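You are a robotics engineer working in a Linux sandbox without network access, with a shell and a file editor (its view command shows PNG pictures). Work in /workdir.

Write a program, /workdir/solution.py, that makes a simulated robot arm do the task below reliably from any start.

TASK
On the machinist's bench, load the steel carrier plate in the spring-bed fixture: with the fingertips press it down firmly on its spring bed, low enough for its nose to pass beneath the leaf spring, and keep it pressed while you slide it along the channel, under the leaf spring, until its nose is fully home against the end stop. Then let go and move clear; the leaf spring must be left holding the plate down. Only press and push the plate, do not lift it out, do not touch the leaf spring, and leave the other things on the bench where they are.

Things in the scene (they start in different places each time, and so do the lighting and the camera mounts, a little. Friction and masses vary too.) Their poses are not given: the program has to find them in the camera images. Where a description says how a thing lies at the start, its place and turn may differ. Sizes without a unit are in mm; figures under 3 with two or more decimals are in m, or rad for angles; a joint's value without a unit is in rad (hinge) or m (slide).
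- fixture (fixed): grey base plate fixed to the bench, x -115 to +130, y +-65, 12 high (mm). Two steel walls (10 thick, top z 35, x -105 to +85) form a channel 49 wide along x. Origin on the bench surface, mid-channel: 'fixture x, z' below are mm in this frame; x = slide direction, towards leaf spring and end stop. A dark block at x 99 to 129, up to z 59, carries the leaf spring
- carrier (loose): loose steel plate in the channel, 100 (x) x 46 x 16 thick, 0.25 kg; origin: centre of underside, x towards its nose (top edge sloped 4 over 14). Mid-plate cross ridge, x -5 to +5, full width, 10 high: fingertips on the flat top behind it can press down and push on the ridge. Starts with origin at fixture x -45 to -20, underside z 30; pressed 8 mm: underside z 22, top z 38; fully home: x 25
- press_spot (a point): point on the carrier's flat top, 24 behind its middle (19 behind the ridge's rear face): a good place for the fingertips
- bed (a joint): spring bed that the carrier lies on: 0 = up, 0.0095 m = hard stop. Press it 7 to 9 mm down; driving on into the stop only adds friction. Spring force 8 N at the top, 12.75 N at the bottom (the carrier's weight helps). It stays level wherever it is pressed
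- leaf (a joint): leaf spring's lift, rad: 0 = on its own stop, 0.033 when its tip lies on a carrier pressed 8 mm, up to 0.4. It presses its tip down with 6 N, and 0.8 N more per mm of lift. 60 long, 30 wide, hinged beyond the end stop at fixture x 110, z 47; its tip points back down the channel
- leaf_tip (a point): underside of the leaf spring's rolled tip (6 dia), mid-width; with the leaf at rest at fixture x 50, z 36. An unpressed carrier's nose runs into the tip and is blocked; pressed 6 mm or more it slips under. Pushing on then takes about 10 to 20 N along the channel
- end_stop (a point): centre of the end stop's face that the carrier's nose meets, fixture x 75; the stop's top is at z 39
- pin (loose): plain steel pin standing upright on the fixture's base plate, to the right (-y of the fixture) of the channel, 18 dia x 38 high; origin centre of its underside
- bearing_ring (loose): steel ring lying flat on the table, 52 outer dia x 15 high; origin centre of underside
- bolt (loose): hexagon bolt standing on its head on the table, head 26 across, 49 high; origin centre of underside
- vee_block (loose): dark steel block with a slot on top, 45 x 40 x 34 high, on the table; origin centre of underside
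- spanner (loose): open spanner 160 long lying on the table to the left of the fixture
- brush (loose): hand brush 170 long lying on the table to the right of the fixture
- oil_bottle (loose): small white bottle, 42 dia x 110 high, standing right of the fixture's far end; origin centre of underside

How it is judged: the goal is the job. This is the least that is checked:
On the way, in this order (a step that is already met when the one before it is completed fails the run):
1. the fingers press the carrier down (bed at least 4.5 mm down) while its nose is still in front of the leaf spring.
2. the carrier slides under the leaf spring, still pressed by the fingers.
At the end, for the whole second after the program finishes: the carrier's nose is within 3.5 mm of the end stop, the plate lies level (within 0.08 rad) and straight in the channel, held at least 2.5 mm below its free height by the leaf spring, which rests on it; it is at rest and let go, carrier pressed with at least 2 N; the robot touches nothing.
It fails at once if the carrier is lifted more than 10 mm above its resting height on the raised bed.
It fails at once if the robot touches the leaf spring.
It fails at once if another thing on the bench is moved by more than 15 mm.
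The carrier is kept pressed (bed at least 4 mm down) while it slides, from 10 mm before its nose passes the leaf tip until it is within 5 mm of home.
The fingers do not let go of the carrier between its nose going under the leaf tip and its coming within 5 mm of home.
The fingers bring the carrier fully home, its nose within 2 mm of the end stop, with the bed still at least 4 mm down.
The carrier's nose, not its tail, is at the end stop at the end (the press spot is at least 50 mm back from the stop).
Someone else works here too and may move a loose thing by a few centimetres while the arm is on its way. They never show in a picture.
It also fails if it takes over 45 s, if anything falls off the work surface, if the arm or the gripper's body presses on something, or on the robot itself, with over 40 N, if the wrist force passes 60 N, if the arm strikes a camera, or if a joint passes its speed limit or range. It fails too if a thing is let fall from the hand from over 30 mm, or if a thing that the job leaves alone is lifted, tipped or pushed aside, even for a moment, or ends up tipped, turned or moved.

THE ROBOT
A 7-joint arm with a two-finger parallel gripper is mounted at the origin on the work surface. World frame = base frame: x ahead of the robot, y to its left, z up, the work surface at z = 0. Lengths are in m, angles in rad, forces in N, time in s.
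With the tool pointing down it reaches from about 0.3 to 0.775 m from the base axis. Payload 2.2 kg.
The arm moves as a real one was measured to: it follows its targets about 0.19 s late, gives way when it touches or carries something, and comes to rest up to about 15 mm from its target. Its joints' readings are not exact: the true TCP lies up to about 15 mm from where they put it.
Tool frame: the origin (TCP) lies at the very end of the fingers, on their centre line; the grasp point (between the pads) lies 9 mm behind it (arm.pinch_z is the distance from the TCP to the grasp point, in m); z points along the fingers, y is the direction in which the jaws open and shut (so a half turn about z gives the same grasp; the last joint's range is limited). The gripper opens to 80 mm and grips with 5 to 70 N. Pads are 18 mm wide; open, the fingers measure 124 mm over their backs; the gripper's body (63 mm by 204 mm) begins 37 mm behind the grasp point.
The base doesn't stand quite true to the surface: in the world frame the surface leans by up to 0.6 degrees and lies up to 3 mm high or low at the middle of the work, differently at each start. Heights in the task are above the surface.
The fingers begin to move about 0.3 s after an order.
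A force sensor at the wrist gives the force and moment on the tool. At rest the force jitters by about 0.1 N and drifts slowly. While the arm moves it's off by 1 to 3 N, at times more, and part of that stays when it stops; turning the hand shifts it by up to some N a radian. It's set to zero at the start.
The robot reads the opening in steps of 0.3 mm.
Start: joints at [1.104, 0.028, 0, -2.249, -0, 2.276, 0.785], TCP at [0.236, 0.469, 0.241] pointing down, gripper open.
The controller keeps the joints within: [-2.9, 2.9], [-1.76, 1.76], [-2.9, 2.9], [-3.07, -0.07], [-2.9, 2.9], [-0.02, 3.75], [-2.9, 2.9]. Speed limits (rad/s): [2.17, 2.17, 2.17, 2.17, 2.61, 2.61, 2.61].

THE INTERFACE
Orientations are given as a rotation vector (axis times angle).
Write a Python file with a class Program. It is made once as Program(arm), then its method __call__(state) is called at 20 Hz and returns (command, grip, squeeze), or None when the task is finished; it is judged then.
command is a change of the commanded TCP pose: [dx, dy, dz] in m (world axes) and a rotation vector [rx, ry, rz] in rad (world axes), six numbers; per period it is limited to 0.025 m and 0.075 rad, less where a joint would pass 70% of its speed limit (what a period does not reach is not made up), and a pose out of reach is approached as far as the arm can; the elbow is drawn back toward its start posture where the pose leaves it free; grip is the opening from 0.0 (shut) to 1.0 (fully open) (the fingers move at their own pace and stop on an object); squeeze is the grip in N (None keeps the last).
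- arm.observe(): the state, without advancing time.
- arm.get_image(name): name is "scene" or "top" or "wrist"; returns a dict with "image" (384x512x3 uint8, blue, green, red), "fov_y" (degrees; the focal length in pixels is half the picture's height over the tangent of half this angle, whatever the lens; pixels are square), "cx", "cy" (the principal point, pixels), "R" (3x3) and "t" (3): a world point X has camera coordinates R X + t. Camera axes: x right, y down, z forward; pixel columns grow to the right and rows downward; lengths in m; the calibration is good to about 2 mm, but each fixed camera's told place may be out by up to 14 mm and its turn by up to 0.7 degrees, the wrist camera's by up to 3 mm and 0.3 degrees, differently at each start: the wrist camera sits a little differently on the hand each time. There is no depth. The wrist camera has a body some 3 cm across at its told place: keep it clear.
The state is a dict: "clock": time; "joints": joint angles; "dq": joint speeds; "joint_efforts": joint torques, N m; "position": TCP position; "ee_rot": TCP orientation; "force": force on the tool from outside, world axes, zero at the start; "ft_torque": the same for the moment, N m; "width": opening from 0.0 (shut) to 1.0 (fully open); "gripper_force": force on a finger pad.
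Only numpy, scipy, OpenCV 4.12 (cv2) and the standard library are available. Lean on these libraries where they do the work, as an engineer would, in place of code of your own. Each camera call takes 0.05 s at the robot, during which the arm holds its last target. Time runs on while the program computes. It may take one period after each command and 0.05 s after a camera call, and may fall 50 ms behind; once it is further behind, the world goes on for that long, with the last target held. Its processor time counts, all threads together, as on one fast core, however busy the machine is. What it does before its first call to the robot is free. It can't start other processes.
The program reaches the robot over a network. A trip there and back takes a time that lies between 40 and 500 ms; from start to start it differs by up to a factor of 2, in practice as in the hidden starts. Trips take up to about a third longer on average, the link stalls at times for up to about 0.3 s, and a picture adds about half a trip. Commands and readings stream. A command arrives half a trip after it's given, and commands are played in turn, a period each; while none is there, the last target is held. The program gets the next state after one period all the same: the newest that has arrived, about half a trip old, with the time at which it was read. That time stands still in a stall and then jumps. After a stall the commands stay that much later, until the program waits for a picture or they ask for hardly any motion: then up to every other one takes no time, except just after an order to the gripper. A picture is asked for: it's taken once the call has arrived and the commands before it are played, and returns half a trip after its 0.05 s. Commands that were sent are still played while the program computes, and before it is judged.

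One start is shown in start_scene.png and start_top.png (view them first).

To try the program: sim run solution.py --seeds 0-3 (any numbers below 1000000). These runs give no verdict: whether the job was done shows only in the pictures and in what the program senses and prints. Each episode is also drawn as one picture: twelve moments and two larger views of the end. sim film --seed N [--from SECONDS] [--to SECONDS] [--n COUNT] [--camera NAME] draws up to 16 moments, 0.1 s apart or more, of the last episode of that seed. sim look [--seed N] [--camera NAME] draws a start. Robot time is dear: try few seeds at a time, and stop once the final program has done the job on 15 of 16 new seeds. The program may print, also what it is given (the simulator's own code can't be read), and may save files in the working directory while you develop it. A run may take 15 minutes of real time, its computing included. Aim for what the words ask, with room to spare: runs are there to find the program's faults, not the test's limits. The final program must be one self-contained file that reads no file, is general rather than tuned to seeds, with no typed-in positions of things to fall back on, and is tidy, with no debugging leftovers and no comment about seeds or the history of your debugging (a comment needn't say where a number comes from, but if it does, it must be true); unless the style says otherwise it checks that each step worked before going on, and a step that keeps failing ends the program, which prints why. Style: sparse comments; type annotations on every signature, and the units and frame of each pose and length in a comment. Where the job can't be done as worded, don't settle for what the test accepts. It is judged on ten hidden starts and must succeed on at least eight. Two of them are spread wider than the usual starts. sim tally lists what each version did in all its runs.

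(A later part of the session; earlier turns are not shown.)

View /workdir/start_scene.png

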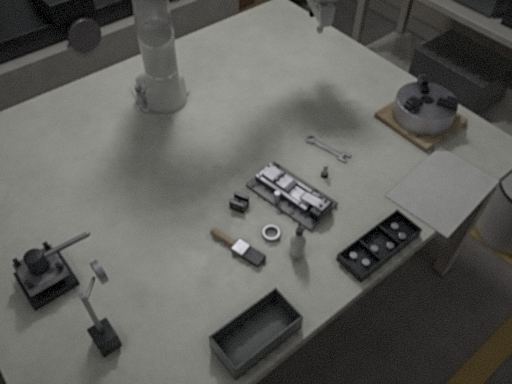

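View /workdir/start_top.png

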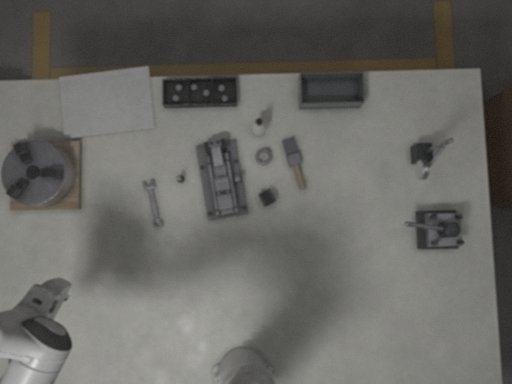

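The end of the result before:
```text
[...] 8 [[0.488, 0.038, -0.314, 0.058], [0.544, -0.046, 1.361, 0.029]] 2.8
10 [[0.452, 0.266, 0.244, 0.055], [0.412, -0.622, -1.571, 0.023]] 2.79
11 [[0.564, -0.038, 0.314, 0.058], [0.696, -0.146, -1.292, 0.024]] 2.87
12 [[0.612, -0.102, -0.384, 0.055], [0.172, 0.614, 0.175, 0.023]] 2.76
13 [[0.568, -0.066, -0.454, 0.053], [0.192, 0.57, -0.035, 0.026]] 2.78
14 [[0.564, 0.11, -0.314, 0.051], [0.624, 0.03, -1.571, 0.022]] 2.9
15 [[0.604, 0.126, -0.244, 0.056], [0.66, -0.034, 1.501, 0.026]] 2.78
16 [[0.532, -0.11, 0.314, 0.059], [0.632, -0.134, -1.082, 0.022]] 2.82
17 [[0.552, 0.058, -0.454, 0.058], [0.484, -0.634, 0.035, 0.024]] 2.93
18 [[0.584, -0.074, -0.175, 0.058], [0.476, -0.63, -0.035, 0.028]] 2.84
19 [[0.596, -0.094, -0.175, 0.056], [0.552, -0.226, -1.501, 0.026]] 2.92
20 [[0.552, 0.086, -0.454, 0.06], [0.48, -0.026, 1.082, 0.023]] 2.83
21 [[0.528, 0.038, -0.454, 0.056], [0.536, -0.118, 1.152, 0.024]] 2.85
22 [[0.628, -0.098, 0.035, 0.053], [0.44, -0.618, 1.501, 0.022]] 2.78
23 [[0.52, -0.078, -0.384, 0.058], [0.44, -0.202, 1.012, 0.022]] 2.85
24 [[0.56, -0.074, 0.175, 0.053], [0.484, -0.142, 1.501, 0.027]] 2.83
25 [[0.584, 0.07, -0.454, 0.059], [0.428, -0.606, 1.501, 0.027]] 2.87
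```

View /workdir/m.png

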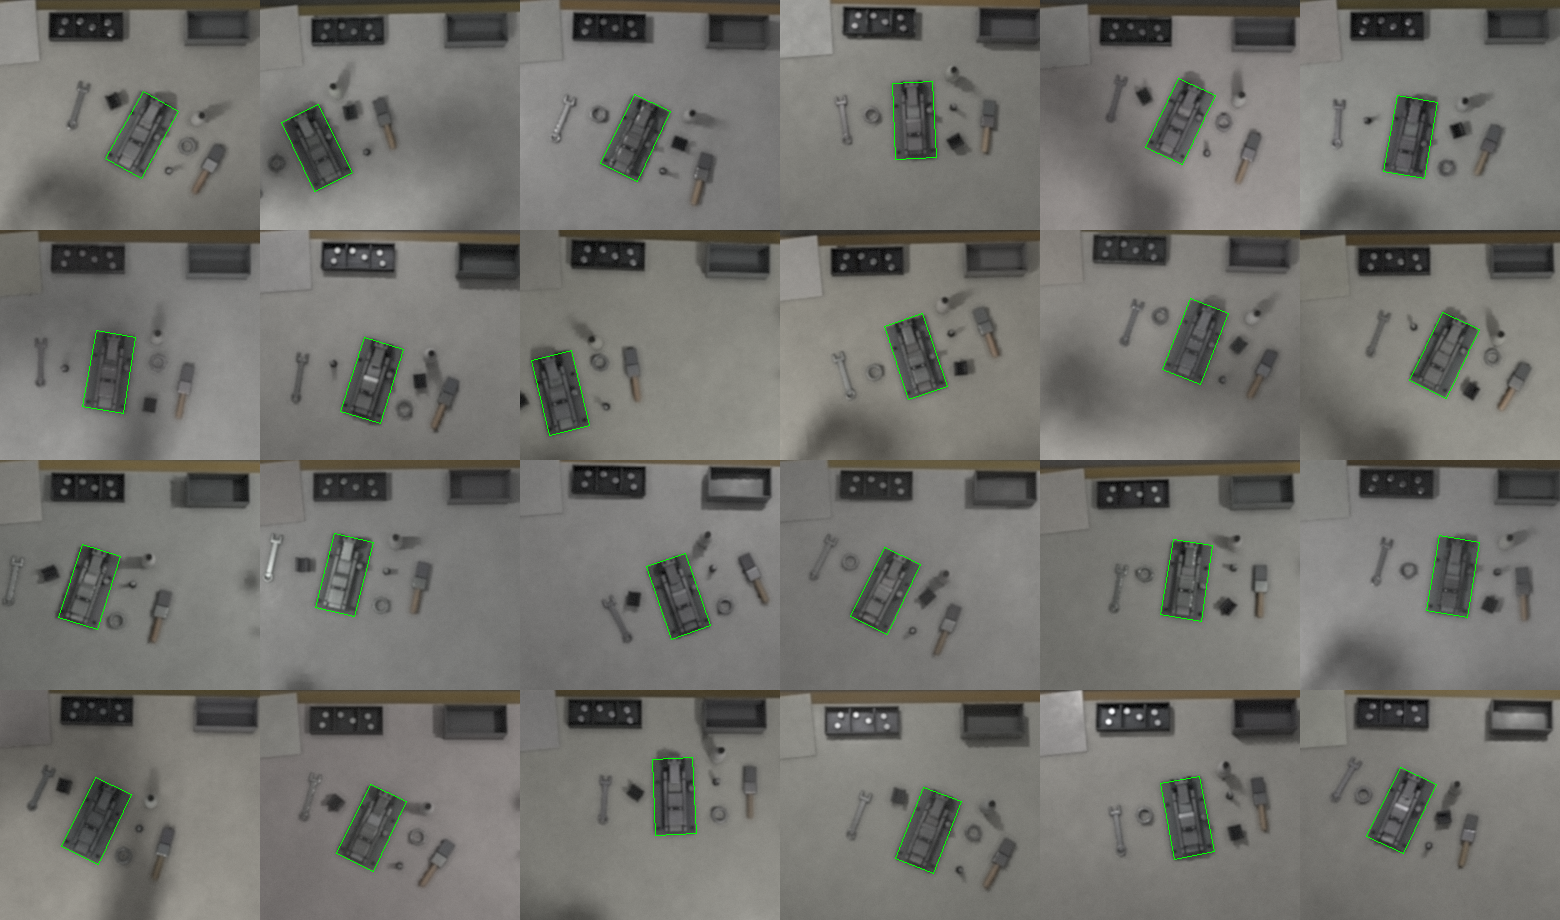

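```bash
cd /workdir; cat > base.py <<'E'
import cv2, numpy as np
from scipy.spatial.transform import Rotation as Rot
def K(shot):
    f=shot['image'].shape[0]/2/np.tan(np.radians(shot['fov_y'])/2)
    return np.array([[f,0,shot['cx']],[0,f,shot['cy']],[0,0,1]])
def project(shot,X):
    c=(X@shot['R'].T+shot['t'])@K(shot).T
    return c[...,:2]/c[...,2:]
def coarse(shot):
    step=.004; n=320
    g=np.log(cv2.cvtColor(shot['image'],cv2.COLOR_BGR2GRAY).astype(np.float32)+8)
    best=(-1,)
    for a in np.radians(np.arange(-90,90,3)):
        c,s=np.cos(a),np.sin(a)
        A=np.array([[c*step,-s*step,0],[s*step,c*step,0],[0,0,.012]])
        A[:2,2]=np.array([.5,0])-A[:2,:2]@[n/2,n/2]
        M=shot['R']@A; M[:,2]+=shot['t']
        w=cv2.warpPerspective(g,K(shot)@M,(n,n),flags=cv2.INTER_LINEAR|cv2.WARP_INVERSE_MAP,borderMode=cv2.BORDER_REPLICATE)
        w=cv2.GaussianBlur(w,(0,0),1.0)
        gu=cv2.blur(np.clip(cv2.Sobel(w,-1,1,0,scale=1/8),-.06,.06),(1,31))
        gv=cv2.blur(np.clip(cv2.Sobel(w,-1,0,1,scale=1/8),-.06,.06),(61,1))
        sd=np.stack([np.roll(gu,-31,1),-np.roll(gu,31,1),np.roll(gv,-16,0),-np.roll(gv,16,0)])
        sc=(sd.min(0)+sd.mean(0))/2
        v,u=np.nonzero(sc>.02)
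        if not len(u): continue
        P=np.c_[u,v,np.ones(len(u))]@A.T; r=np.hypot(P[:,0],P[:,1]); q=sc[v,u]*((r>.3)&(r<.78))
        i=q.argmax()
        if q[i]>best[0]: best=(q[i],P[i,0]-.0075*c,P[i,1]-.0075*s,a)
    return best
E
cat > probe1.py <<'E'
import pickle, time
np.set_printoptions(precision=4,suppress=True)
class Program:
    def __init__(s,arm):
        s.arm=arm; s.g=s.run(); s.rec=[]; s.tag=int(time.time()*1000)%100000000
    def __call__(s,st):
        s.st=st
        return next(s.g,None)
    def snap(s,n):
        im=s.arm.get_image(n); st=s.arm.observe(); s.rec.append((n,im,st)); return im
    def go(s,p,R,T,grip=0):
        n=int(T*20); p0=s.p; R0=s.R; rv=(R*R0.inv()).as_rotvec(); u0=0
        for i in range(1,n+1):
            x=i/n; u=x**3*(10-15*x+6*x*x)
            yield np.r_[(p-p0)*(u-u0),rv*(u-u0)],grip,None
            u0=u
        s.p=p; s.R=R
        for i in range(10):
            yield np.zeros(6),grip,None
    def run(s):
        s.p=np.array(s.st['position']); s.R=Rot.from_rotvec(s.st['ee_rot'])
        b=coarse(s.snap('top')); print(b,s.arm.observe()['clock'],s.tag)
        F=Rot.from_rotvec([0,0,b[3]]); o=np.array([b[1],b[2],0])
        R=F*Rot.from_rotvec([np.pi,0,0])
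        yield from s.go(o+F.apply([.035,0,.24]),R,2.5)
        s.snap('wrist')
        yield from s.go(o+F.apply([-.03,0,.14]),R,1)
        s.snap('wrist')
        yield from s.go(o+F.apply([-.056,0,.09]),R,.8)
        s.snap('wrist')
        pickle.dump((b,s.rec),open(f'/workdir/data/p1_{s.tag}.pkl','wb'))
E
cat base.py probe1.py > p1.py; sim run p1.py --seeds 1,7,13,18 || sim run p1.py --seeds 1-4
python3 -c "
import cv2,numpy as np,pickle,glob
R=[pickle.load(open(f,'rb'))[1] for f in sorted(glob.glob('data/p1*'))]
cv2.imwrite('m.png',np.vstack([np.hstack([x[1]['image'] for x in r[1:]]) for r in R]))"
```

View /workdir/m.png

```text
seed 1: ran (7.78 s, 0.17 s of it while the program computed)
  peaks (forces smoothed over 0.04 s; joint_speed as a share of its limit): {'wrist_N': 1.02, 'joint_speed': 0.24}
  printed:
    (np.float32(0.059033163), np.float64(0.4825401935447238), np.float64(0.23801555654734902), np.float64(0.47123889803846897)) 0.275 19945822
seed 7: ran (7.84 s, 0.17 s of it while the program computed)
  peaks (forces smoothed over 0.04 s; joint_speed as a share of its limit): {'wrist_N': 1.12, 'joint_speed': 0.24}
  printed:
    (np.float32(0.059584036), np.float64(0.47040554072134655), np.float64(0.05762306812383494), np.float64(-0.2617993877991494)) 0.2917 19945906
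seed 13: ran (7.85 s, 0.17 s of it while the program computed)
  peaks (forces smoothed over 0.04 s; joint_speed as a share of its limit): {'wrist_N': 1.08, 'joint_speed': 0.26}
  printed:
    (np.float32(0.05196704), np.float64(0.5980196843047141), np.float64(0.15091849286553383), np.float64(-0.20943951023931956)) 0.2833 19945952
seed 18: ran (8.07 s, 0.18 s of it while the program computed)
  peaks (forces smoothed over 0.04 s; joint_speed as a share of its limit): {'wrist_N': 1.43, 'joint_speed': 0.21}
  printed:
    (np.float32(0.059945486), np.float64(0.5147505868504806), np.float64(0.12041042391573265), np.float64(-0.4188790204786391)) 0.2833 19946013
seed 1 drawn, picture: /workdir/pics/film_5_1.png
seed 7 drawn, picture: /workdir/pics/film_5_7.png
seed 13 drawn, picture: /workdir/pics/film_5_13.png
seed 18 drawn, picture: /workdir/pics/film_5_18.png
4 run
```

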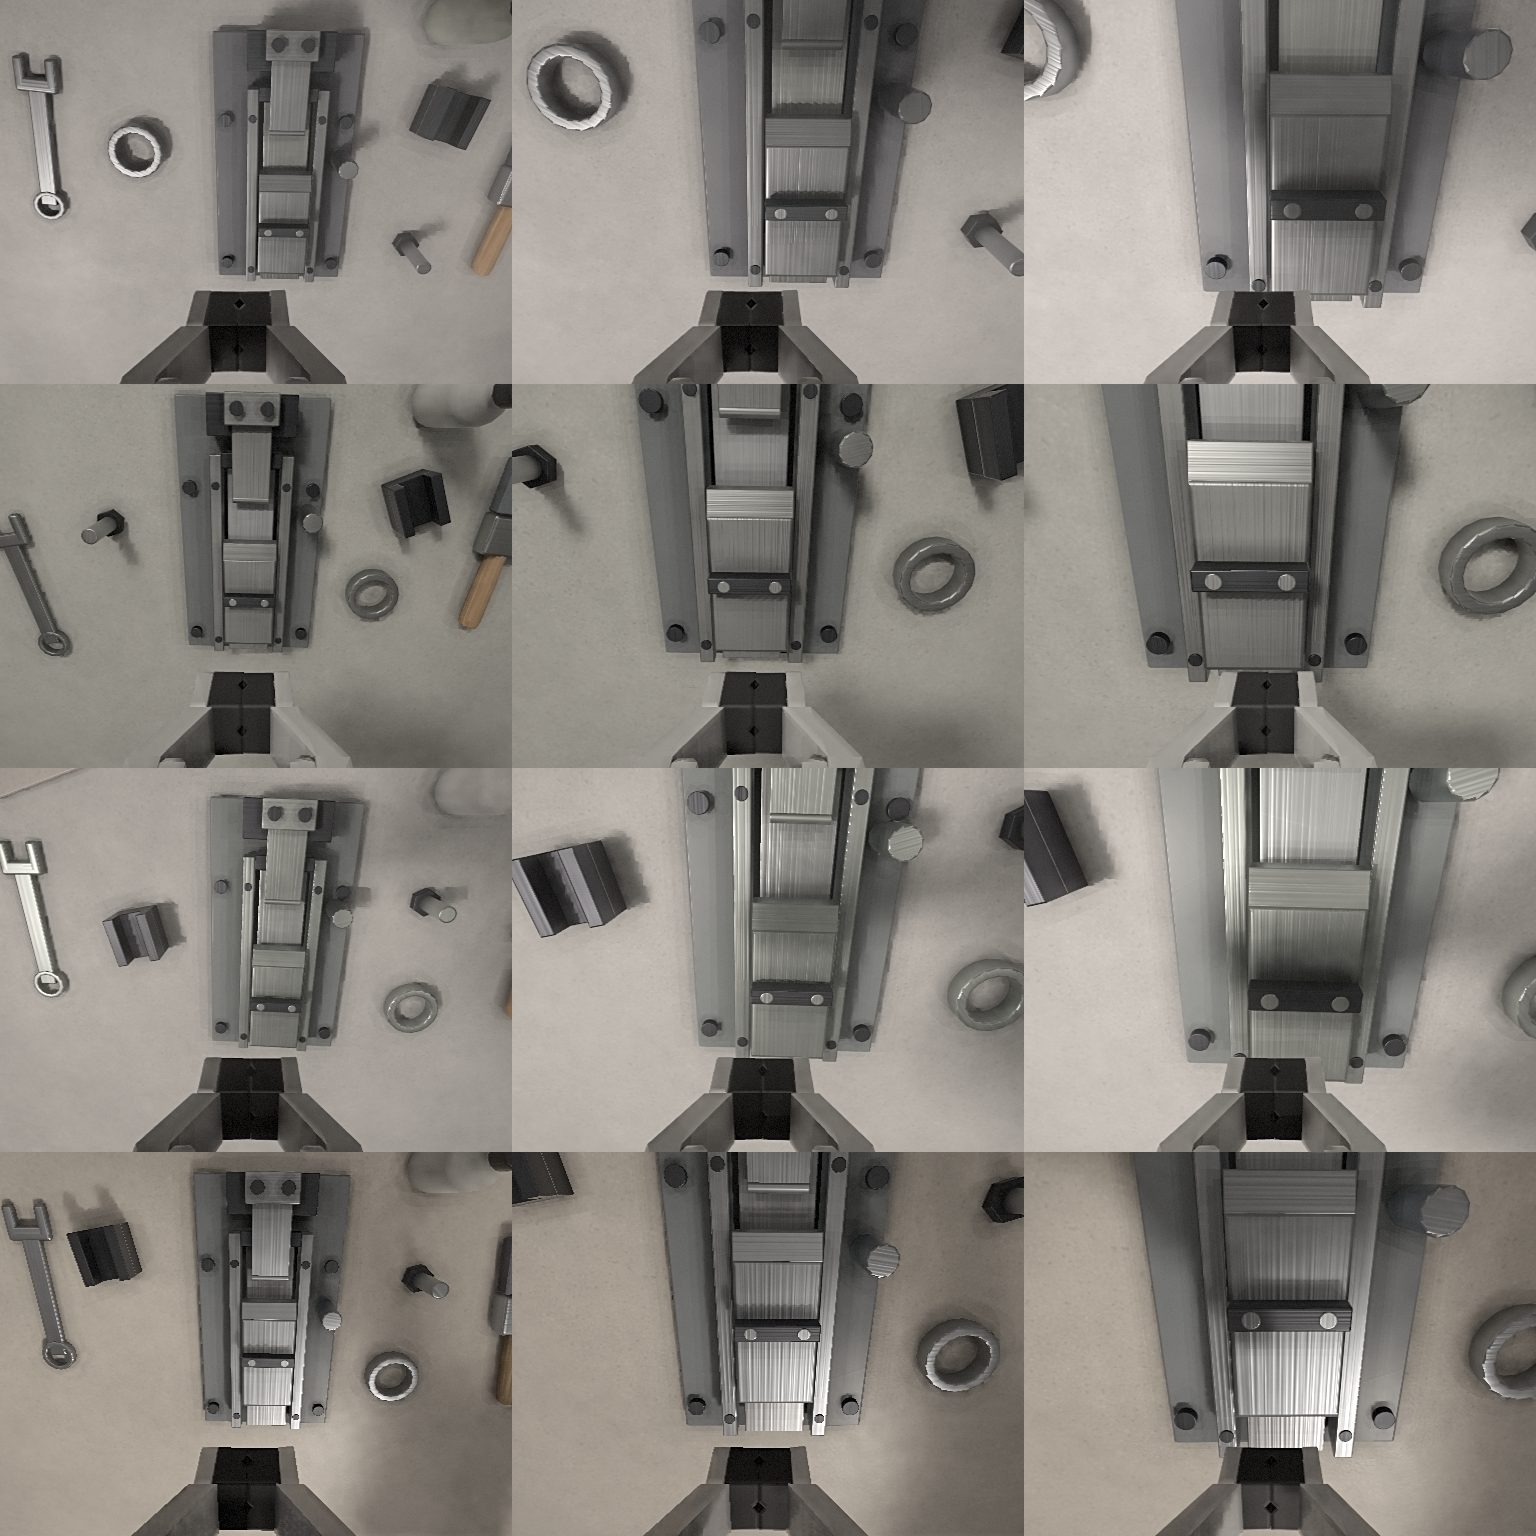

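```bash
cd /workdir; python3 -c "
import cv2,numpy as np,pickle,glob
R=[pickle.load(open(f,'rb'))[1] for f in sorted(glob.glob('data/p1*'))]
a=R[3][1][1]['image'][0:300,170:370]; b=R[2][1][1]['image'][0:300,185:385]
cv2.imwrite('m.png',cv2.resize(np.hstack([a,b]),None,fx=4,fy=4,interpolation=cv2.INTER_CUBIC))
for r in R: print({k:v for k,v in r[1][1].items() if k in('fov_y','cx','cy')})"
```

View /workdir/m.png

```text
{'fov_y': 58.365284581516256, 'cx': 257.7313744323758, 'cy': 181.49667236331413}
{'fov_y': 58.365284581516256, 'cx': 257.7313744323758, 'cy': 181.49667236331413}
{'fov_y': 58.365284581516256, 'cx': 257.7313744323758, 'cy': 181.49667236331413}
{'fov_y': 58.365284581516256, 'cx': 257.7313744323758, 'cy': 181.49667236331413}
```

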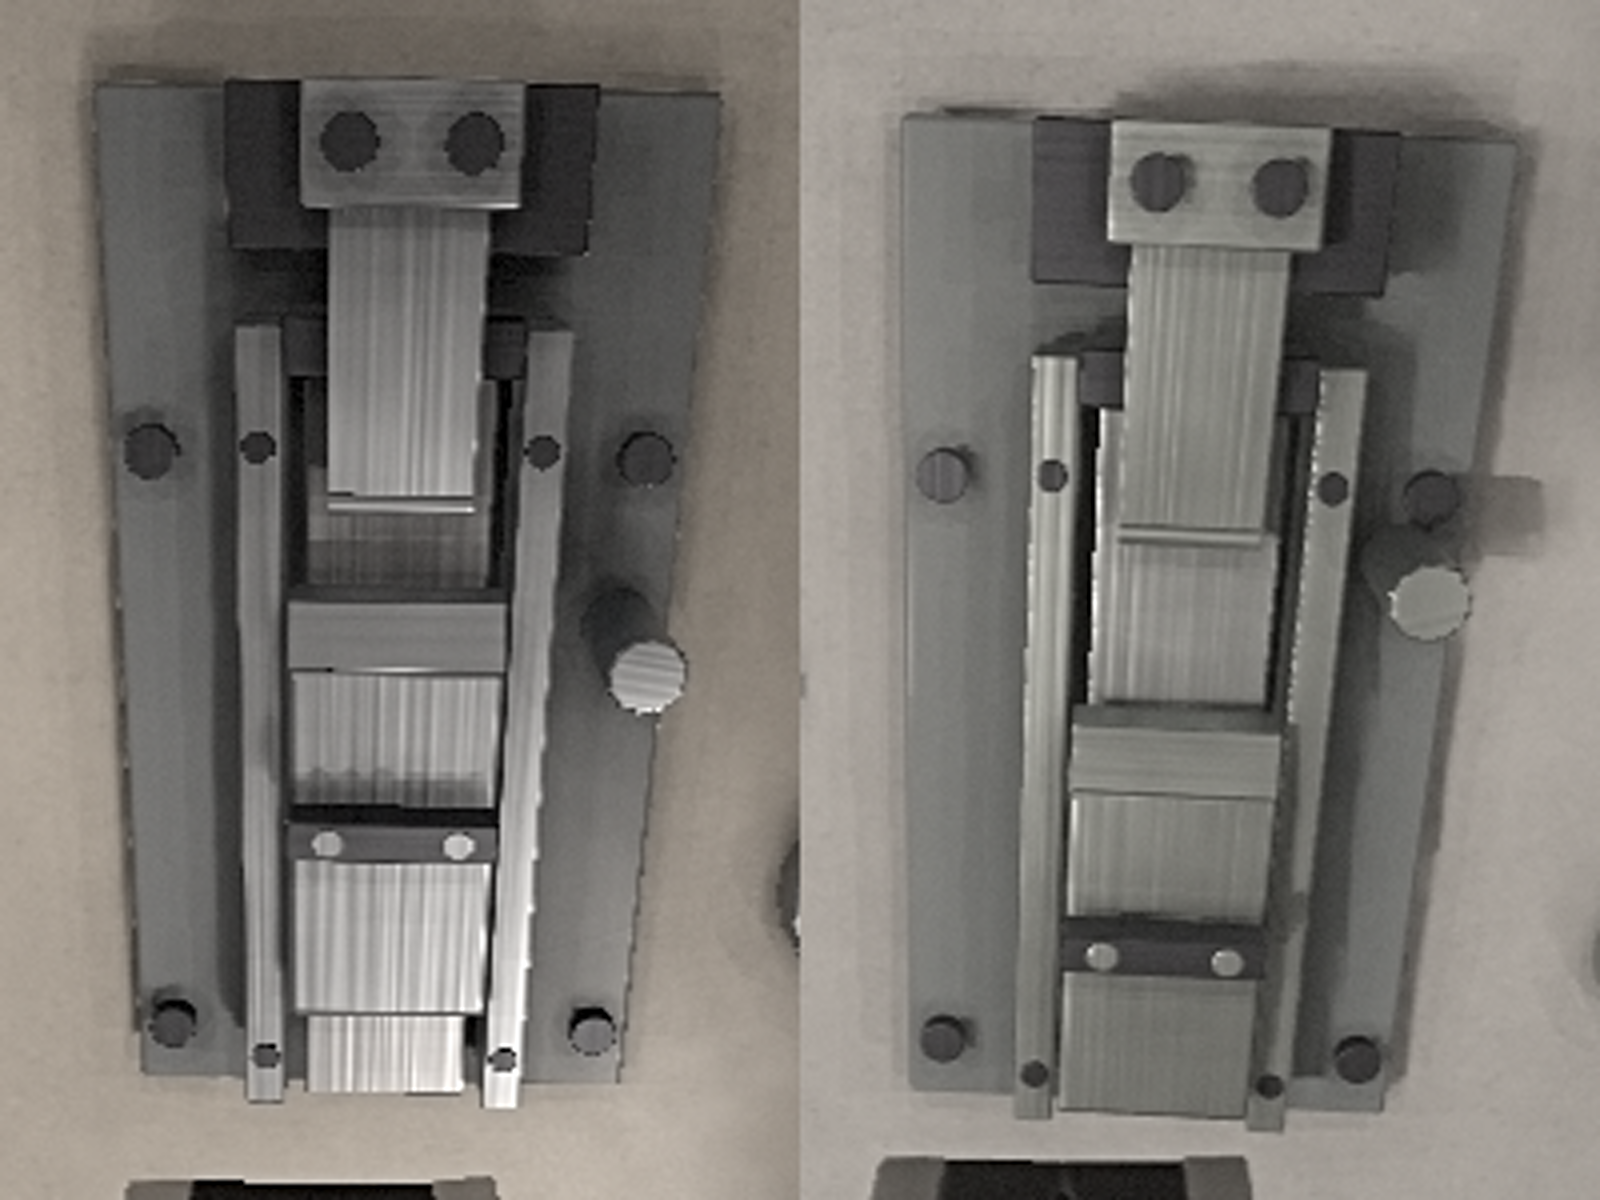

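```bash
cd /workdir; cat > meas.py <<'E'
from base import *
import pickle,glob
from scipy.optimize import least_squares
np.set_printoptions(precision=2,suppress=True)
R=[pickle.load(open(f,'rb'))[1] for f in sorted(glob.glob('data/p1*'))]
known=np.array([[130,65,12],[130,-65,12],[-115,65,12],[-115,-65,12],[85,29.5,35],[85,-29.5,35],[-105,29.5,35],[-105,-29.5,35.]])
A=[[96,86],[720,93],[142,1073],[620,1082],[258,326],[551,332],[265,1101],[502,1107],  [257,447],[541,452],[266,1056],[502,1060], [151,451],[646,459],[173,1023],[592,1032],[350,141],[475,143],[327,844],[458,847]]
B=[[903,116],[1516,143],[910,1089],[1384,1109],[1055,355],[1344,370],[1032,1117],[1266,1130], [1052,476],[1333,490],[1035,1074],[1269,1086],[943,475],[1432,495],[942,1039],[1358,1060],[1158,182],[1281,187],[1101,956],[1227,963]]
for P,r,ox in((A,R[3],170),(B,R[2],185-200)):
    uv=(np.array(P)+.5)/4-.5+[ox,0]; sh=r[1][1]; k=K(sh)
    for k1 in(0,-.05,-.1,-.15):
        d=np.array([k1,0,0,0.])
        ok,rv,tv=cv2.solvePnP(known,uv[:8],k,d,flags=cv2.SOLVEPNP_SQPNP); rv,tv=cv2.solvePnPRefineLM(known,uv[:8],k,d,rv,tv)
        e=cv2.projectPoints(known,rv,tv,k,d)[0][:,0]-uv[:8]; Rm=cv2.Rodrigues(rv)[0]
        print(k1,e.std(),'tilt',np.degrees(Rot.from_matrix(sh['R'].T@Rm).as_euler('ZYX')),'origin',sh['R'].T@(tv[:,0]-sh['t']*1000))
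        c=-Rm.T@tv[:,0]; ray=np.c_[cv2.undistortPoints(uv[8:,None],k,d)[:,0],np.ones(12)]@Rm
        z=np.array([35.5]*4+[17]*4+[59]*2+[56.5]*2)
        if k1 in(0,-.1): print((c+ray*((z-c[2])/ray[:,2])[:,None])[:,:2].T)
E
python3 meas.py
```

```text
0 0.4939740990280103 tilt [-23.62  -1.67  -0.51] origin [517.32 103.34   4.67]
[[ 60.48  60.4  -91.39 -91.28  55.84  55.87 -94.64 -95.04 119.19 119.17
  -21.4  -21.56]
 [ 30.16 -29.32  29.64 -29.44  55.3  -55.17  55.51 -55.02  11.17 -11.04
   14.29 -14.19]]
-0.05 0.5317274229803558 tilt [-23.6   -2.19  -0.62] origin [518.41 102.85   7.79]
-0.1 0.6597154973866577 tilt [-23.58  -2.75  -0.73] origin [519.56 102.34  11.04]
[[ 60.13  60.15 -90.8  -90.65  55.26  55.45 -94.63 -94.95 119.28 119.32
  -20.05 -20.19]
 [ 29.6  -28.65  29.43 -29.15  54.44 -54.14  55.22 -54.57  10.89 -10.97
   14.02 -13.86]]
-0.15 0.8567395359990441 tilt [-23.56  -3.33  -0.85] origin [520.76 101.8   14.45]
0 0.4036299500509619 tilt [-13.35  -0.83  -0.95] origin [593.64 128.84   2.67]
[[ 60.09  59.76 -91.48 -91.76  55.67  56.05 -94.92 -95.36 118.92 118.97
  -44.05 -44.34]
 [ 29.85 -30.09  29.69 -29.52  55.42 -55.47  55.57 -55.31  11.11 -11.24
   14.63 -13.9 ]]
-0.05 0.40043069823551364 tilt [-13.32  -1.3   -1.17] origin [594.74 128.55   5.66]
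-0.1 0.500074762205155 tilt [-13.28  -1.78  -1.4 ] origin [595.89 128.25   8.78]
[[ 59.79  59.64 -90.9  -91.12  55.13  55.82 -94.9  -95.19 118.94 119.09
  -42.59 -42.84]
 [ 29.39 -29.38  29.55 -29.26  54.73 -54.42  55.44 -54.85  10.74 -11.29
   14.42 -13.66]]
-0.15 0.6761710862352911 tilt [-13.24  -2.29  -1.64] origin [597.09 127.94  12.03]
```

```bash
cd /workdir; cat > vision.py <<'E'
"""Load the carrier plate into the spring-bed fixture: press it down, slide it home, let go.

Units are m, rad, N and s. "World" is the base frame as the joint readings give it; "fixture" has
its origin on the bench, mid-channel, x towards the end stop and z up.
"""
from collections import deque
from collections.abc import Generator
from dataclasses import dataclass
from typing import Any, Optional

import cv2
import numpy as np
from scipy.ndimage import maximum_filter
from scipy.spatial.transform import Rotation

Shot = dict[str, Any]
State = dict[str, Any]
Command = tuple[np.ndarray, float, Optional[float]]
Steps = Generator[Command, None, Any]

# Fixture geometry: m, fixture frame.
PLATE_CENTRE = np.array([0.0075, 0.0, 0.012])
PLATE_HALF_SIZE = np.array([0.1225, 0.065])
SCREW_HEADS = np.array([  # x, y, z, radius, as measured in wrist pictures
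    (x, side * y, z, radius)
    for x, y, z, radius in [(0.060, 0.0295, 0.0355, 0.0035), (-0.0915, 0.0295, 0.0355, 0.0035),
                            (0.0555, 0.055, 0.017, 0.006), (-0.095, 0.055, 0.017, 0.006),
                            (0.119, 0.011, 0.059, 0.0055)]
    for side in (1, -1)])
FREE_TOP_Z = 0.046
HOME_X = 0.025
LEAF_TIP_X = 0.050

# Carrier geometry: m, from the middle of its flat top.
NOSE_X = 0.050
RIDGE_REAR_X = -0.005
PRESS_SPOT_X = -0.024
STUD_Y, STUD_Z, STUD_RADIUS = 0.014, 0.0105, 0.0035  # two bright studs on the ridge


class StepFailed(Exception):
    """A step did not do what it should have."""


@dataclass
class Frame:
    """A level frame: origin in m and heading in rad, both in the world frame."""
    origin: np.ndarray
    yaw: float

    @property
    def axes(self) -> np.ndarray:
        return Rotation.from_rotvec([0.0, 0.0, self.yaw]).as_matrix()

    def to_world(self, point: np.ndarray) -> np.ndarray:
        return self.origin + self.axes @ point

    def from_world(self, point: np.ndarray) -> np.ndarray:
        return self.axes.T @ (point - self.origin)


def intrinsics(shot: Shot) -> np.ndarray:
    focal = shot["image"].shape[0] / 2 / np.tan(np.radians(shot["fov_y"]) / 2)
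    return np.array([[focal, 0, shot["cx"]], [0, focal, shot["cy"]], [0, 0, 1]])


def log_grey(shot: Shot) -> np.ndarray:
    return np.log(cv2.cvtColor(shot["image"], cv2.COLOR_BGR2GRAY).astype(np.float32) + 8)


class PlanView:
    """A picture resampled on a level plane: columns along the frame's x, rows along its y.

    centre (in the frame), half_size (along its x and y) and step (one cell) are in m.
    """

    def __init__(self, shot: Shot, grey: np.ndarray, frame: Frame, centre: np.ndarray,
                 half_size: tuple[float, float], step: float) -> None:
        half = np.round(np.array(half_size) / step).astype(int)
        corner = centre - np.append(half * step, 0.0)
        self.to_frame = np.column_stack([[step, 0, 0], [0, step, 0], corner])
        to_camera = shot["R"] @ frame.axes @ self.to_frame
        to_camera[:, 2] += shot["R"] @ frame.origin + shot["t"]
        self.to_image = intrinsics(shot) @ to_camera
        self.step = step
        plan = cv2.warpPerspective(grey, self.to_image, tuple(2 * half + 1),
                                   flags=cv2.INTER_LINEAR | cv2.WARP_INVERSE_MAP,
                                   borderMode=cv2.BORDER_REPLICATE)
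        plan = cv2.GaussianBlur(plan, (0, 0), 1.0)
        self.grad_x = cv2.Sobel(plan, -1, 1, 0, scale=1 / 8)
        self.grad_y = cv2.Sobel(plan, -1, 0, 1, scale=1 / 8)

    def point(self, row: np.ndarray, col: np.ndarray) -> np.ndarray:
        """Where cells lie: m, in the frame."""
        return np.stack([col, row, np.ones_like(row)], axis=-1) @ self.to_frame.T

    def pixel(self, row: int, col: int) -> np.ndarray:
        u, v, w = self.to_image @ [col, row, 1]
        return np.array([u, v]) / w

    def dark_disc_score(self, radius: float) -> np.ndarray:
        """Up to 1 at the centre of a dark disc of this radius (m), down to -1 for a bright one."""
        cells = radius / self.step
        reach = int(cells) + 3
        y, x = np.mgrid[-reach:reach + 1, -reach:reach + 1]
        distance = np.maximum(np.hypot(x, y), 1)
        ring = np.exp(-0.5 * (distance - cells) ** 2)
        ring /= ring.sum() * distance
        strength = np.hypot(self.grad_x, self.grad_y) + 0.02
        return (cv2.filter2D(self.grad_x / strength, -1, ring * x)
                + cv2.filter2D(self.grad_y / strength, -1, ring * y))


def find_base_plate(shot: Shot) -> Frame:
    """Rough fixture frame from the plate's dark outline in the top camera, heading outwards."""
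    grey = log_grey(shot)
    step, edge_cap = 0.004, 0.06
    half_x, half_y = np.round(PLATE_HALF_SIZE / step).astype(int)
    best_score, best = 0.032, None
    for yaw in np.radians(np.arange(-90, 90, 3)):
        turned = Frame(np.zeros(3), yaw)
        centre = turned.from_world(np.array([0.45, 0.0, PLATE_CENTRE[2]]))
        view = PlanView(shot, grey, turned, centre, (0.64, 0.64), step)
        ends = cv2.blur(np.clip(view.grad_x, -edge_cap, edge_cap), (1, 2 * half_y - 1))
        flanks = cv2.blur(np.clip(view.grad_y, -edge_cap, edge_cap), (2 * half_x - 1, 1))
        edges = np.stack([np.roll(ends, -half_x, 1), -np.roll(ends, half_x, 1),
                          np.roll(flanks, -half_y, 0), -np.roll(flanks, half_y, 0)])
        score = (edges.min(axis=0) + edges.mean(axis=0)) / 2
        for row, col in np.argwhere(score > best_score):
            origin = turned.to_world(view.point(row, col) - PLATE_CENTRE)
            if score[row, col] > best_score and 0.3 < np.linalg.norm(origin) < 0.78:
                best_score, best = score[row, col], Frame(origin, yaw)
    if best is None:
        raise StepFailed("the top camera shows no fixture within reach")
    return best


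def fit_fixture(shot: Shot, guess: Frame, slack: float) -> Frame:
    """Fixture frame from the screw heads in a wrist picture, each within slack (m) of the guess."""
    grey = log_grey(shot)
    owners, pixels = [], []
    for index, (*centre, radius) in enumerate(SCREW_HEADS):
        view = PlanView(shot, grey, guess, np.array(centre), (slack + radius,) * 2, 0.0005)
        score = view.dark_disc_score(radius)
        peaks = np.argwhere((score == maximum_filter(score, 15)) & (score > 0.3))
        for row, col in peaks[np.argsort(-score[tuple(peaks.T)])[:3]]:
            owners.append(index)
            pixels.append(view.pixel(row, col))
    if len(set(owners)) < 6:
        raise StepFailed("too few of the fixture's screws are in the wrist picture")
    points, pixels, lens = SCREW_HEADS[owners, :3], np.array(pixels), intrinsics(shot)
    found, turn, shift, inliers = cv2.solvePnPRansac(
        points, pixels, lens, None, iterationsCount=3000, reprojectionError=2.5,
        confidence=0.9999, flags=cv2.SOLVEPNP_AP3P)
    if not found or len(inliers) < 6:
        raise StepFailed("the screws in the wrist picture do not match the fixture")
    keep = inliers.ravel()
    turn, shift = cv2.solvePnPRefineLM(points[keep], pixels[keep], lens, None, turn, shift)
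    axes = shot["R"].T @ cv2.Rodrigues(turn)[0]
    print('  fit', len(owners), sorted(np.array(owners)[keep].tolist()), np.round((cv2.projectPoints(points[keep],turn,shift,lens,None)[0][:,0]-pixels[keep]).std(),2), np.degrees(Rotation.from_matrix(axes).as_euler('ZYX')).round(2))  # DEV
    if axes[2, 2] < np.cos(np.radians(6)):
        raise StepFailed("the fixture does not come out level in the wrist picture")
    # The fitted tilt is noisy, so the frame is levelled about the middle of the working stretch.
    pivot = np.array([-0.02, 0.0, FREE_TOP_Z])
    frame = Frame(np.zeros(3), np.arctan2(axes[1, 0], axes[0, 0]))
    frame.origin = shot["R"].T @ (shift.ravel() - shot["t"]) + (axes - frame.axes) @ pivot
    return frame


def find_carrier(shot: Shot, fixture: Frame, depth: float = 0.0) -> np.ndarray:
    """Middle of the carrier's top (m, fixture frame), given how far down it is held (m)."""
    centre = np.array([-0.015, 0.0, FREE_TOP_Z - depth + STUD_Z])
    view = PlanView(shot, log_grey(shot), fixture, centre, (0.065, 0.026), 0.0005)
    bright = maximum_filter(-view.dark_disc_score(STUD_RADIUS), (2, 1))
    offset = round(STUD_Y / view.step)
    pair = np.minimum(bright[2 * offset:], bright[:-2 * offset])
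    row, col = np.unravel_index(pair.argmax(), pair.shape)
    q=pair.copy(); q[:,max(0,col-10):col+10]=0; print('  studs',pair.max().round(2),q.max().round(2),(1000*view.point(row + offset, col)).round(1))  # DEV
    if pair[row, col] < 0.35:
        raise StepFailed("the carrier's ridge is not to be seen in the channel")
    return view.point(row + offset, col) - [0.0, 0.0, STUD_Z]
E
cat > tv.py <<'E'
from vision import *
import pickle,glob,time
np.set_printoptions(precision=4,suppress=True)
for f in sorted(glob.glob('data/p1*')):
    r=pickle.load(open(f,'rb'))[1]; t=time.process_time()
    F=find_base_plate(r[0][1]); print(F,time.process_time()-t); t=time.process_time()
    F=fit_fixture(r[1][1],F,.045); print(F,time.process_time()-t); find_carrier(r[1][1],F)
    F=fit_fixture(r[2][1],F,.012); print(F); find_carrier(r[2][1],F); find_carrier(r[3][1],F)
E
python3 tv.py
```

```text
Frame(origin=array([0.4826, 0.2366, 0.    ]), yaw=np.float64(0.47123889803846897)) 0.262958656
  fit 30 [0, 1, 2, 3, 8, 9] 0.25 [26.17 -0.18 -0.96]
Frame(origin=array([0.4966, 0.2099, 0.0026]), yaw=np.float64(0.4566718975256542)) 1.476745756
  studs 0.81 0.39 [-37.5   0.5  56.5]
  fit 27 [2, 3, 4, 5, 6, 7] 0.74 [25.76  8.72  1.75]
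Traceback (most recent call last):
  File "/workdir/tv.py", line 8, in <module>
    F=fit_fixture(r[2][1],F,.012); print(F); find_carrier(r[2][1],F); find_carrier(r[3][1],F)
  File "/workdir/vision.py", line 162, in fit_fixture
    raise StepFailed("the fixture does not come out level in the wrist picture")
vision.StepFailed: the fixture does not come out level in the wrist picture
```

```bash
cd /workdir; cat > tv2.py <<'E'
from vision import *
import pickle,glob,time
rows=[]
for f in sorted(glob.glob('data/p1*')):
    r=pickle.load(open(f,'rb'))[1]
    F=find_base_plate(r[0][1]); row=[]
    for k in(1,2):
        shot=r[k][1]; im=cv2.resize(shot['image'],None,fx=2,fy=2); grey=log_grey(shot); t=time.process_time()
        for index,(*centre,radius) in enumerate(SCREW_HEADS):
            view=PlanView(shot,grey,F,np.array(centre),(.045+radius,)*2,.0005); score=view.dark_disc_score(radius)
            peaks=np.argwhere((score==maximum_filter(score,15))&(score>.3))
            for rr,c in peaks[np.argsort(-score[tuple(peaks.T)])[:3]]:
                p=(view.pixel(rr,c)*2+.5).astype(int); col=(0,255,0) if radius<.004 else (0,0,255)
                cv2.circle(im,tuple(p),2,col,-1); cv2.putText(im,'%d'%(score[rr,c]*100),tuple(p+[5,-5 if radius<.004 else 12]),0,.4,col)
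        print(time.process_time()-t)
        row.append(im[:620,300:860])
    rows.append(np.vstack(row))
cv2.imwrite('m.png',np.hstack(rows))
E
python3 tv2.py
```

View /workdir/m.png

```text
0.2092744339999999
0.2066313329999998
0.2095288049999997
0.21826962200000022
0.24329639400000014
0.20727954299999984
0.20991491799999995
0.2069426299999999
```

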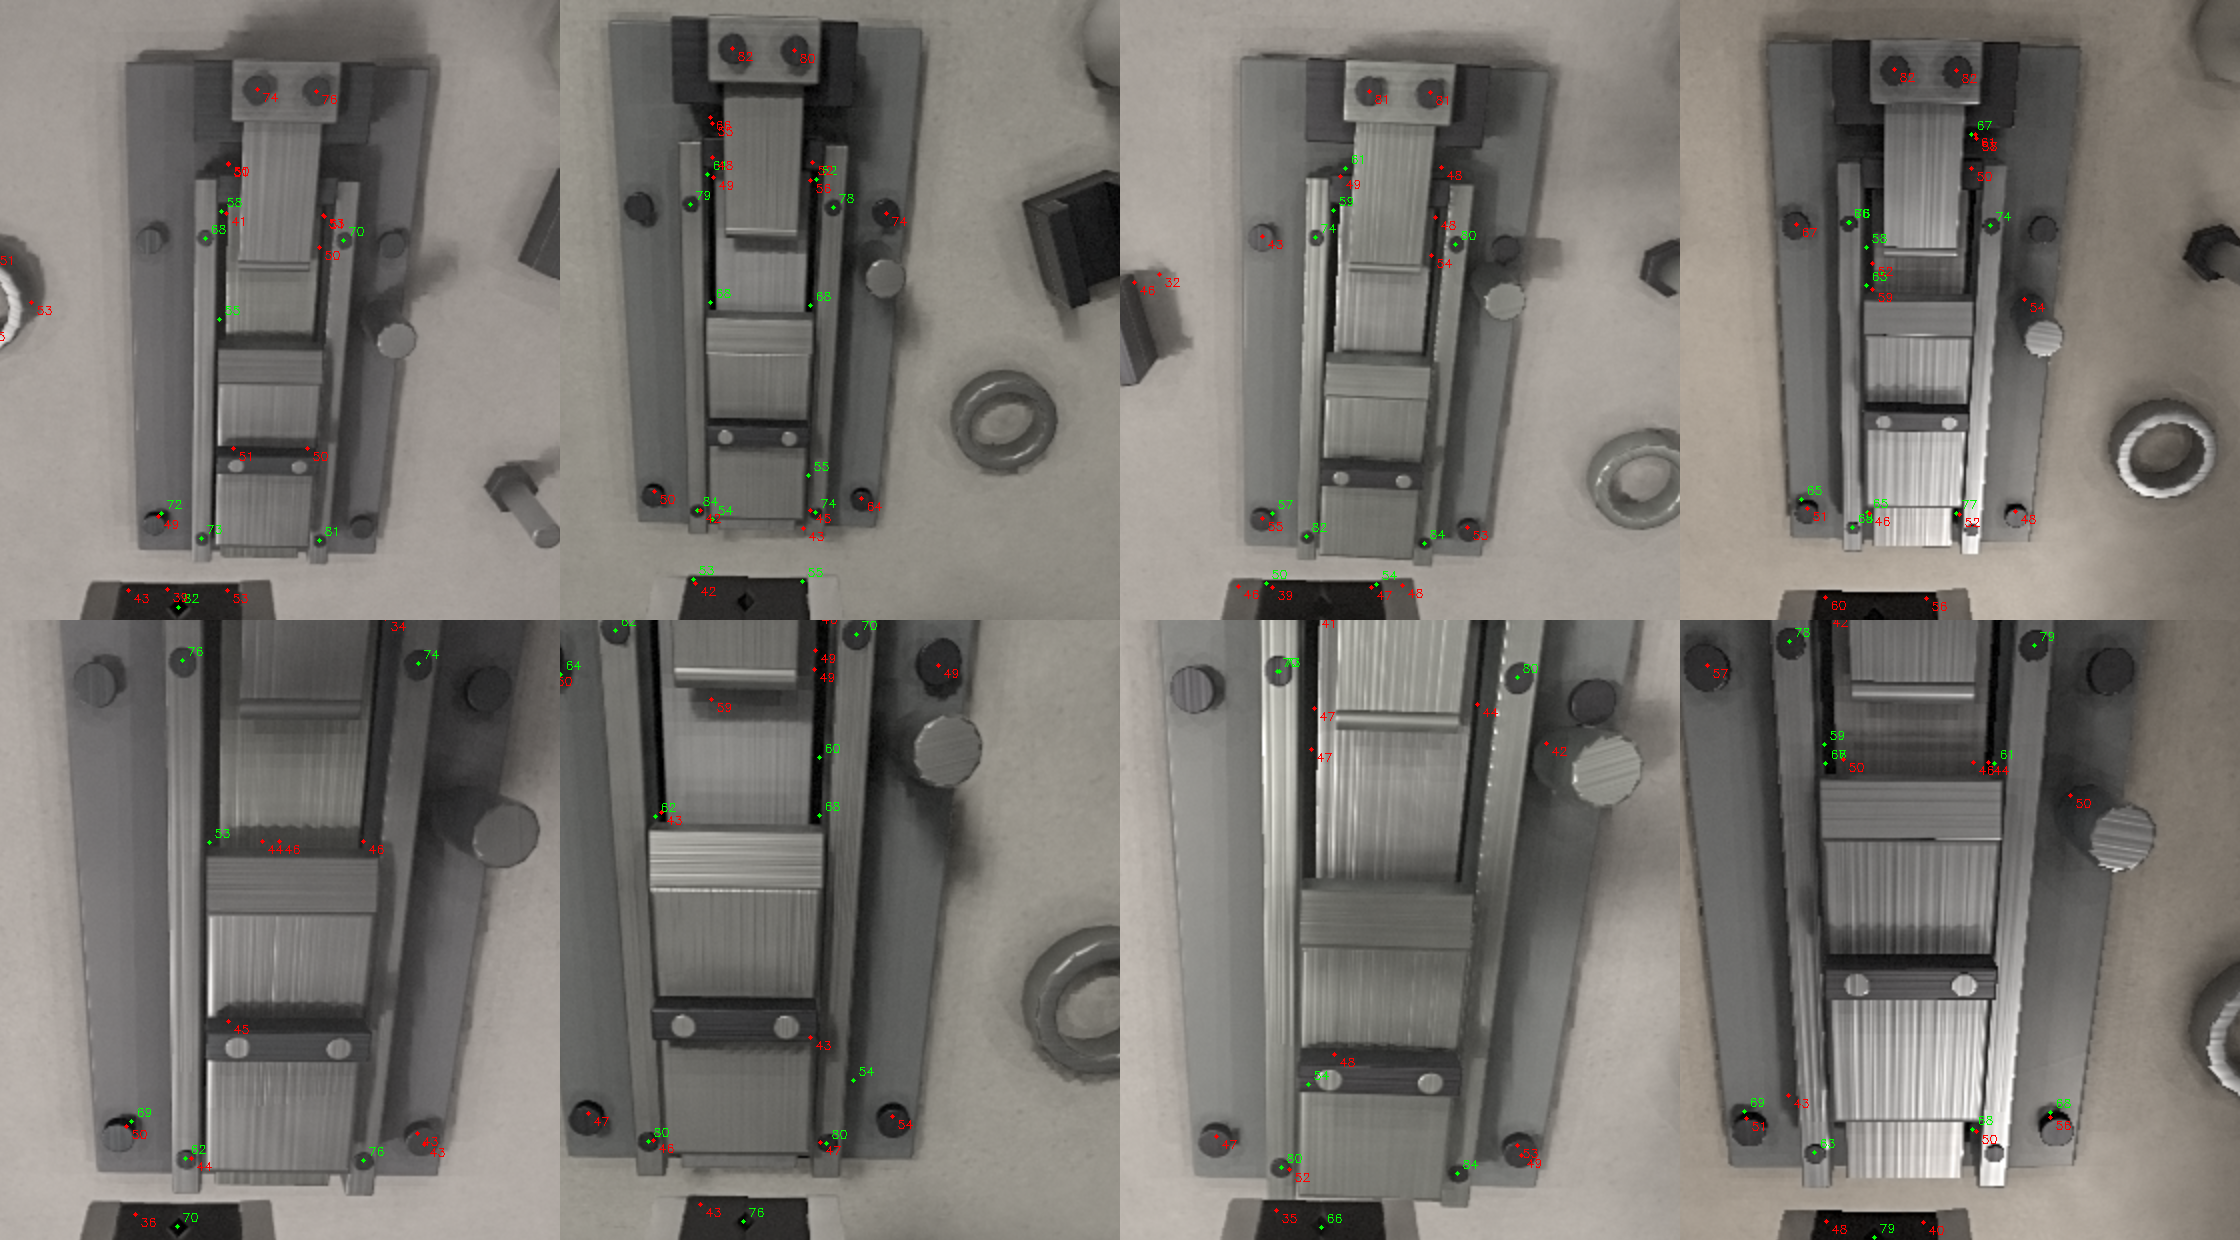

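```bash
cd /workdir; python3 - <<'E'
s=open('vision.py').read()
a=s.index('    def pixel('); b=s.index('def find_base_plate')
s=s[:a]+'''    def cell(self, points: np.ndarray) -> np.ndarray:
        """Row and column at which points (m, in the frame) appear."""
        rays = points - self.camera
        on_plane = self.camera + rays * (self.corner[2] - self.camera[2]) / rays[..., 2:]
        return (on_plane - self.corner)[..., [1, 0]] / self.step

    def disc_score(self, radius: float, bright: bool) -> np.ndarray:
        """Up to 1 at the centre of a disc of this radius (m); half that if a glint inverts part of it."""
        cells = radius / self.step
        reach = int(cells) + 3
        y, x = np.mgrid[-reach:reach + 1, -reach:reach + 1]
        ring = np.exp(-0.5 * (np.hypot(x, y) - cells) ** 2)
        ring /= ring.sum()
        bearing = np.arctan2(y, x)
        size, direction = cv2.cartToPolar(self.grad_x, self.grad_y)
        weight = size / (size + 0.015)
        score = np.zeros_like(size)
        for harmonic, share in ((1, -0.35 if bright else 0.35), (2, 0.65)):
            for wave in (np.cos, np.sin):
                score += share * cv2.filter2D(weight * wave(harmonic * direction), -1,
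                                              ring * wave(harmonic * bearing))
        return score


'''+s[b:]
s=s.replace('''        corner = centre - np.append(half * step, 0.0)
        self.to_frame = np.column_stack([[step, 0, 0], [0, step, 0], corner])
''','''        self.step = step
        self.corner = centre - np.append(half * step, 0.0)
        self.camera = frame.from_world(-shot["R"].T @ shot["t"])
        self.to_frame = np.column_stack([[step, 0, 0], [0, step, 0], self.corner])
''').replace('''        self.to_image = intrinsics(shot) @ to_camera
        self.step = step
        plan = cv2.warpPerspective(grey, self.to_image,''','''        plan = cv2.warpPerspective(grey, intrinsics(shot) @ to_camera,''')
a=s.index('def fit_fixture'); b=s.index('def find_carrier')
s=s[:a]+'''def fit_fixture(shot: Shot, guess: Frame, slack: float) -> Frame:
    """Fixture frame from the screw heads in a wrist picture, within slack (m) of the guess."""
    grey = log_grey(shot)
    heads = SCREW_HEADS[:, :3]
    views = [PlanView(shot, grey, guess, head, (slack + 0.025,) * 2, 0.0006) for head in heads]
    scores = [view.disc_score(radius, bright=False) for view, radius in zip(views, SCREW_HEADS[:, 3])]

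    def seen_at(pose: np.ndarray) -> np.ndarray:
        """Cell of each head for a pose (shift in m, rotation vector) relative to the guess."""
        moved = Rotation.from_rotvec(pose[3:]).apply(heads) + pose[:3]
        return np.array([view.cell(head) for view, head in zip(views, moved)])

    # Every level pose on a grid gets the votes of all heads.
    across = np.arange(-slack, slack, 0.002)
    heights = np.arange(-0.5 * slack, 0.5 * slack, 0.004)
    shifts = np.stack(np.meshgrid(across, across, heights), axis=-1).reshape(-1, 3)
    turns = Rotation.from_rotvec(np.outer(np.arange(-2.5 * slack, 2.5 * slack, 0.02), [0, 0, 1]))
    votes = sum(map_coordinates(maximum_filter(score, 5),
                                np.moveaxis(view.cell(turns.apply(head)[:, None] + shifts), -1, 0), order=0)
                for view, score, head in zip(views, scores, heads))
    turn, shift = np.unravel_index(votes.argmax(), votes.shape)
    pose = np.concatenate([shifts[shift], turns[int(turn)].as_rotvec()])

    window = np.mgrid[-5:6, -5:6].reshape(2, -1)
    peaks, clear = [], []
    for score, cell in zip(scores, np.round(seen_at(pose))):
        nearby = map_coordinates(score, cell[:, None] + window, order=0)
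        peaks.append(cell + window[:, nearby.argmax()])
        clear.append(nearby.max() > 0.33)
        print('%.2f'%nearby.max(),end=' ')  # DEV

    def misfit(pose: np.ndarray) -> np.ndarray:
        return np.concatenate([(seen_at(pose) - peaks)[clear].ravel(), pose[3:5] / np.radians(1)])

    pose = least_squares(misfit, pose, loss="soft_l1", x_scale=0.01).x
    matched = np.count_nonzero(np.linalg.norm(seen_at(pose) - peaks, axis=1)[clear] < 2.5)
    print(' fit', matched, np.linalg.norm(seen_at(pose) - peaks, axis=1).round(1), (pose[:3]*1000).round(1), np.degrees(pose[3:]).round(2))  # DEV
    if matched < 5:
        raise StepFailed(f"only {matched} of the fixture's screws match the wrist picture")
    # The fitted tilt is noisy, so the frame is levelled about the middle of the working stretch.
    pivot = np.array([-0.02, 0.0, FREE_TOP_Z])
    frame = Frame(guess.to_world(Rotation.from_rotvec(pose[3:]).apply(pivot) + pose[:3]), guess.yaw + pose[5])
    return Frame(frame.to_world(-pivot), frame.yaw)


'''+s[b:]
s=s.replace('-view.dark_disc_score(STUD_RADIUS)','view.disc_score(STUD_RADIUS, bright=True)').replace('import maximum_filter','import map_coordinates, maximum_filter\nfrom scipy.optimize import least_squares')
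open('vision.py','w').write(s)
E
python3 tv.py
```

```text
Frame(origin=array([0.4826, 0.2366, 0.    ]), yaw=np.float64(0.47123889803846897)) 0.27505103
0.64 0.69 0.69 0.81 0.45 0.40 0.40 0.48 0.77 0.78  fit 7 [0.5 0.6 0.6 1.  5.6 4.1 3.1 0.6 0.7 1.2] [  0.3 -31.6   3.1] [-1.7   0.41 -0.91]
Frame(origin=array([0.497 , 0.21  , 0.0032]), yaw=np.float64(0.4554210152448335)) 1.1902870289999998
  studs 0.8 0.28 [-37.5   0.5  56.5]
0.74 0.72 0.59 0.75 0.49 0.42 0.43 0.52 0.02 0.09  fit 8 [1.8 0.6 1.1 1.6 1.6 0.4 1.3 0.7 6.3 5.9] [ 0.5  4.  -1.2] [-2.51  0.67  0.12]
Frame(origin=array([0.4952, 0.2158, 0.0022]), yaw=np.float64(0.45756206860768756))
  studs 0.8 0.32 [-39.    0.   56.5]
  studs 0.75 0.21 [-39.    2.5  56.5]
Frame(origin=array([0.4699, 0.0568, 0.    ]), yaw=np.float64(-0.2617993877991494)) 0.29600878099999983
0.79 0.75 0.83 0.68 0.54 0.73 0.56 0.64 0.80 0.79  fit 10 [0.8 0.5 0.8 0.8 0.4 0.3 0.5 0.8 0.4 0.3] [10.8 -0.3  2.5] [-0.37 -1.21 -0.19]
Frame(origin=array([0.4793, 0.0543, 0.002 ]), yaw=np.float64(-0.2650839382287622)) 1.1081513439999995
  studs 0.83 0.26 [-38.    0.5  56.5]
0.55 0.64 0.80 0.76 0.54 0.55 0.54 0.61 0.08 0.05  fit 8 [0.2 0.6 1.8 1.  1.6 0.4 0.4 1.  2.4 5.9] [-0.8  6.2  2.2] [ 0.   -0.5   0.42]
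Frame(origin=array([0.4798, 0.0606, 0.004 ]), yaw=np.float64(-0.2576917272309446))
  studs 0.86 0.24 [-38.    0.   56.5]
  studs 0.8 0.21 [-38.5   3.   56.5]
Frame(origin=array([0.5986, 0.1507, 0.    ]), yaw=np.float64(-0.2617993877991494)) 0.285221387
0.75 0.80 0.81 0.84 0.46 0.39 0.57 0.58 0.82 0.82  fit 10 [1.6 0.3 0.8 0.3 1.7 2.4 1.3 1.4 0.5 0.8] [  0.5 -23.2   1.7] [-1.93  0.11  1.28]
Frame(origin=array([0.5935, 0.1296, 0.0017]), yaw=np.float64(-0.23950541870499342)) 1.1246846150000005
  studs 0.83 0.25 [-44.5   0.5  56.5]
0.70 0.78 0.81 0.83 0.53 0.50 0.53 0.59 0.04 0.13  fit 8 [2.2 0.3 0.9 0.9 2.3 1.3 1.8 0.9 7.5 3.8] [-1.2  4.7  2.2] [-1.12  0.41  0.41]
Frame(origin=array([0.5939, 0.1353, 0.0041]), yaw=np.float64(-0.23229083078697327))
  studs 0.81 0.22 [-44.5   0.5  56.5]
  studs 0.79 0.19 [-46.    3.   56.5]
Frame(origin=array([0.5167, 0.1192, 0.    ]), yaw=np.float64(-0.4188790204786391)) 0.3097194720000003
0.69 0.66 0.63 0.53 0.65 0.50 0.48 0.45 0.84 0.81  fit 10 [0.5 1.2 1.  1.8 0.4 0.9 2.  0.7 0.5 0.6] [  8.1 -13.8   4.5] [ 0.02 -2.26  0.44]
Frame(origin=array([0.5169, 0.104 , 0.0037]), yaw=np.float64(-0.41113048647826067)) 1.121450757999999
  studs 0.72 0.27 [-22.    0.5  56.5]
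0.77 0.80 0.63 0.62 0.67 0.53 0.55 0.51 0.11 0.09  fit 8 [0.4 0.9 1.1 1.5 0.9 0.8 1.6 1.8 8.8 3.5] [-0.6  4.8  2.8] [-0.26 -2.5   0.16]
Frame(origin=array([0.5165, 0.1096, 0.0056]), yaw=np.float64(-0.4082700921360291))
  studs 0.68 0.27 [-21.5   0.   56.5]
  studs 0.74 0.25 [-23.    2.   56.5]
```

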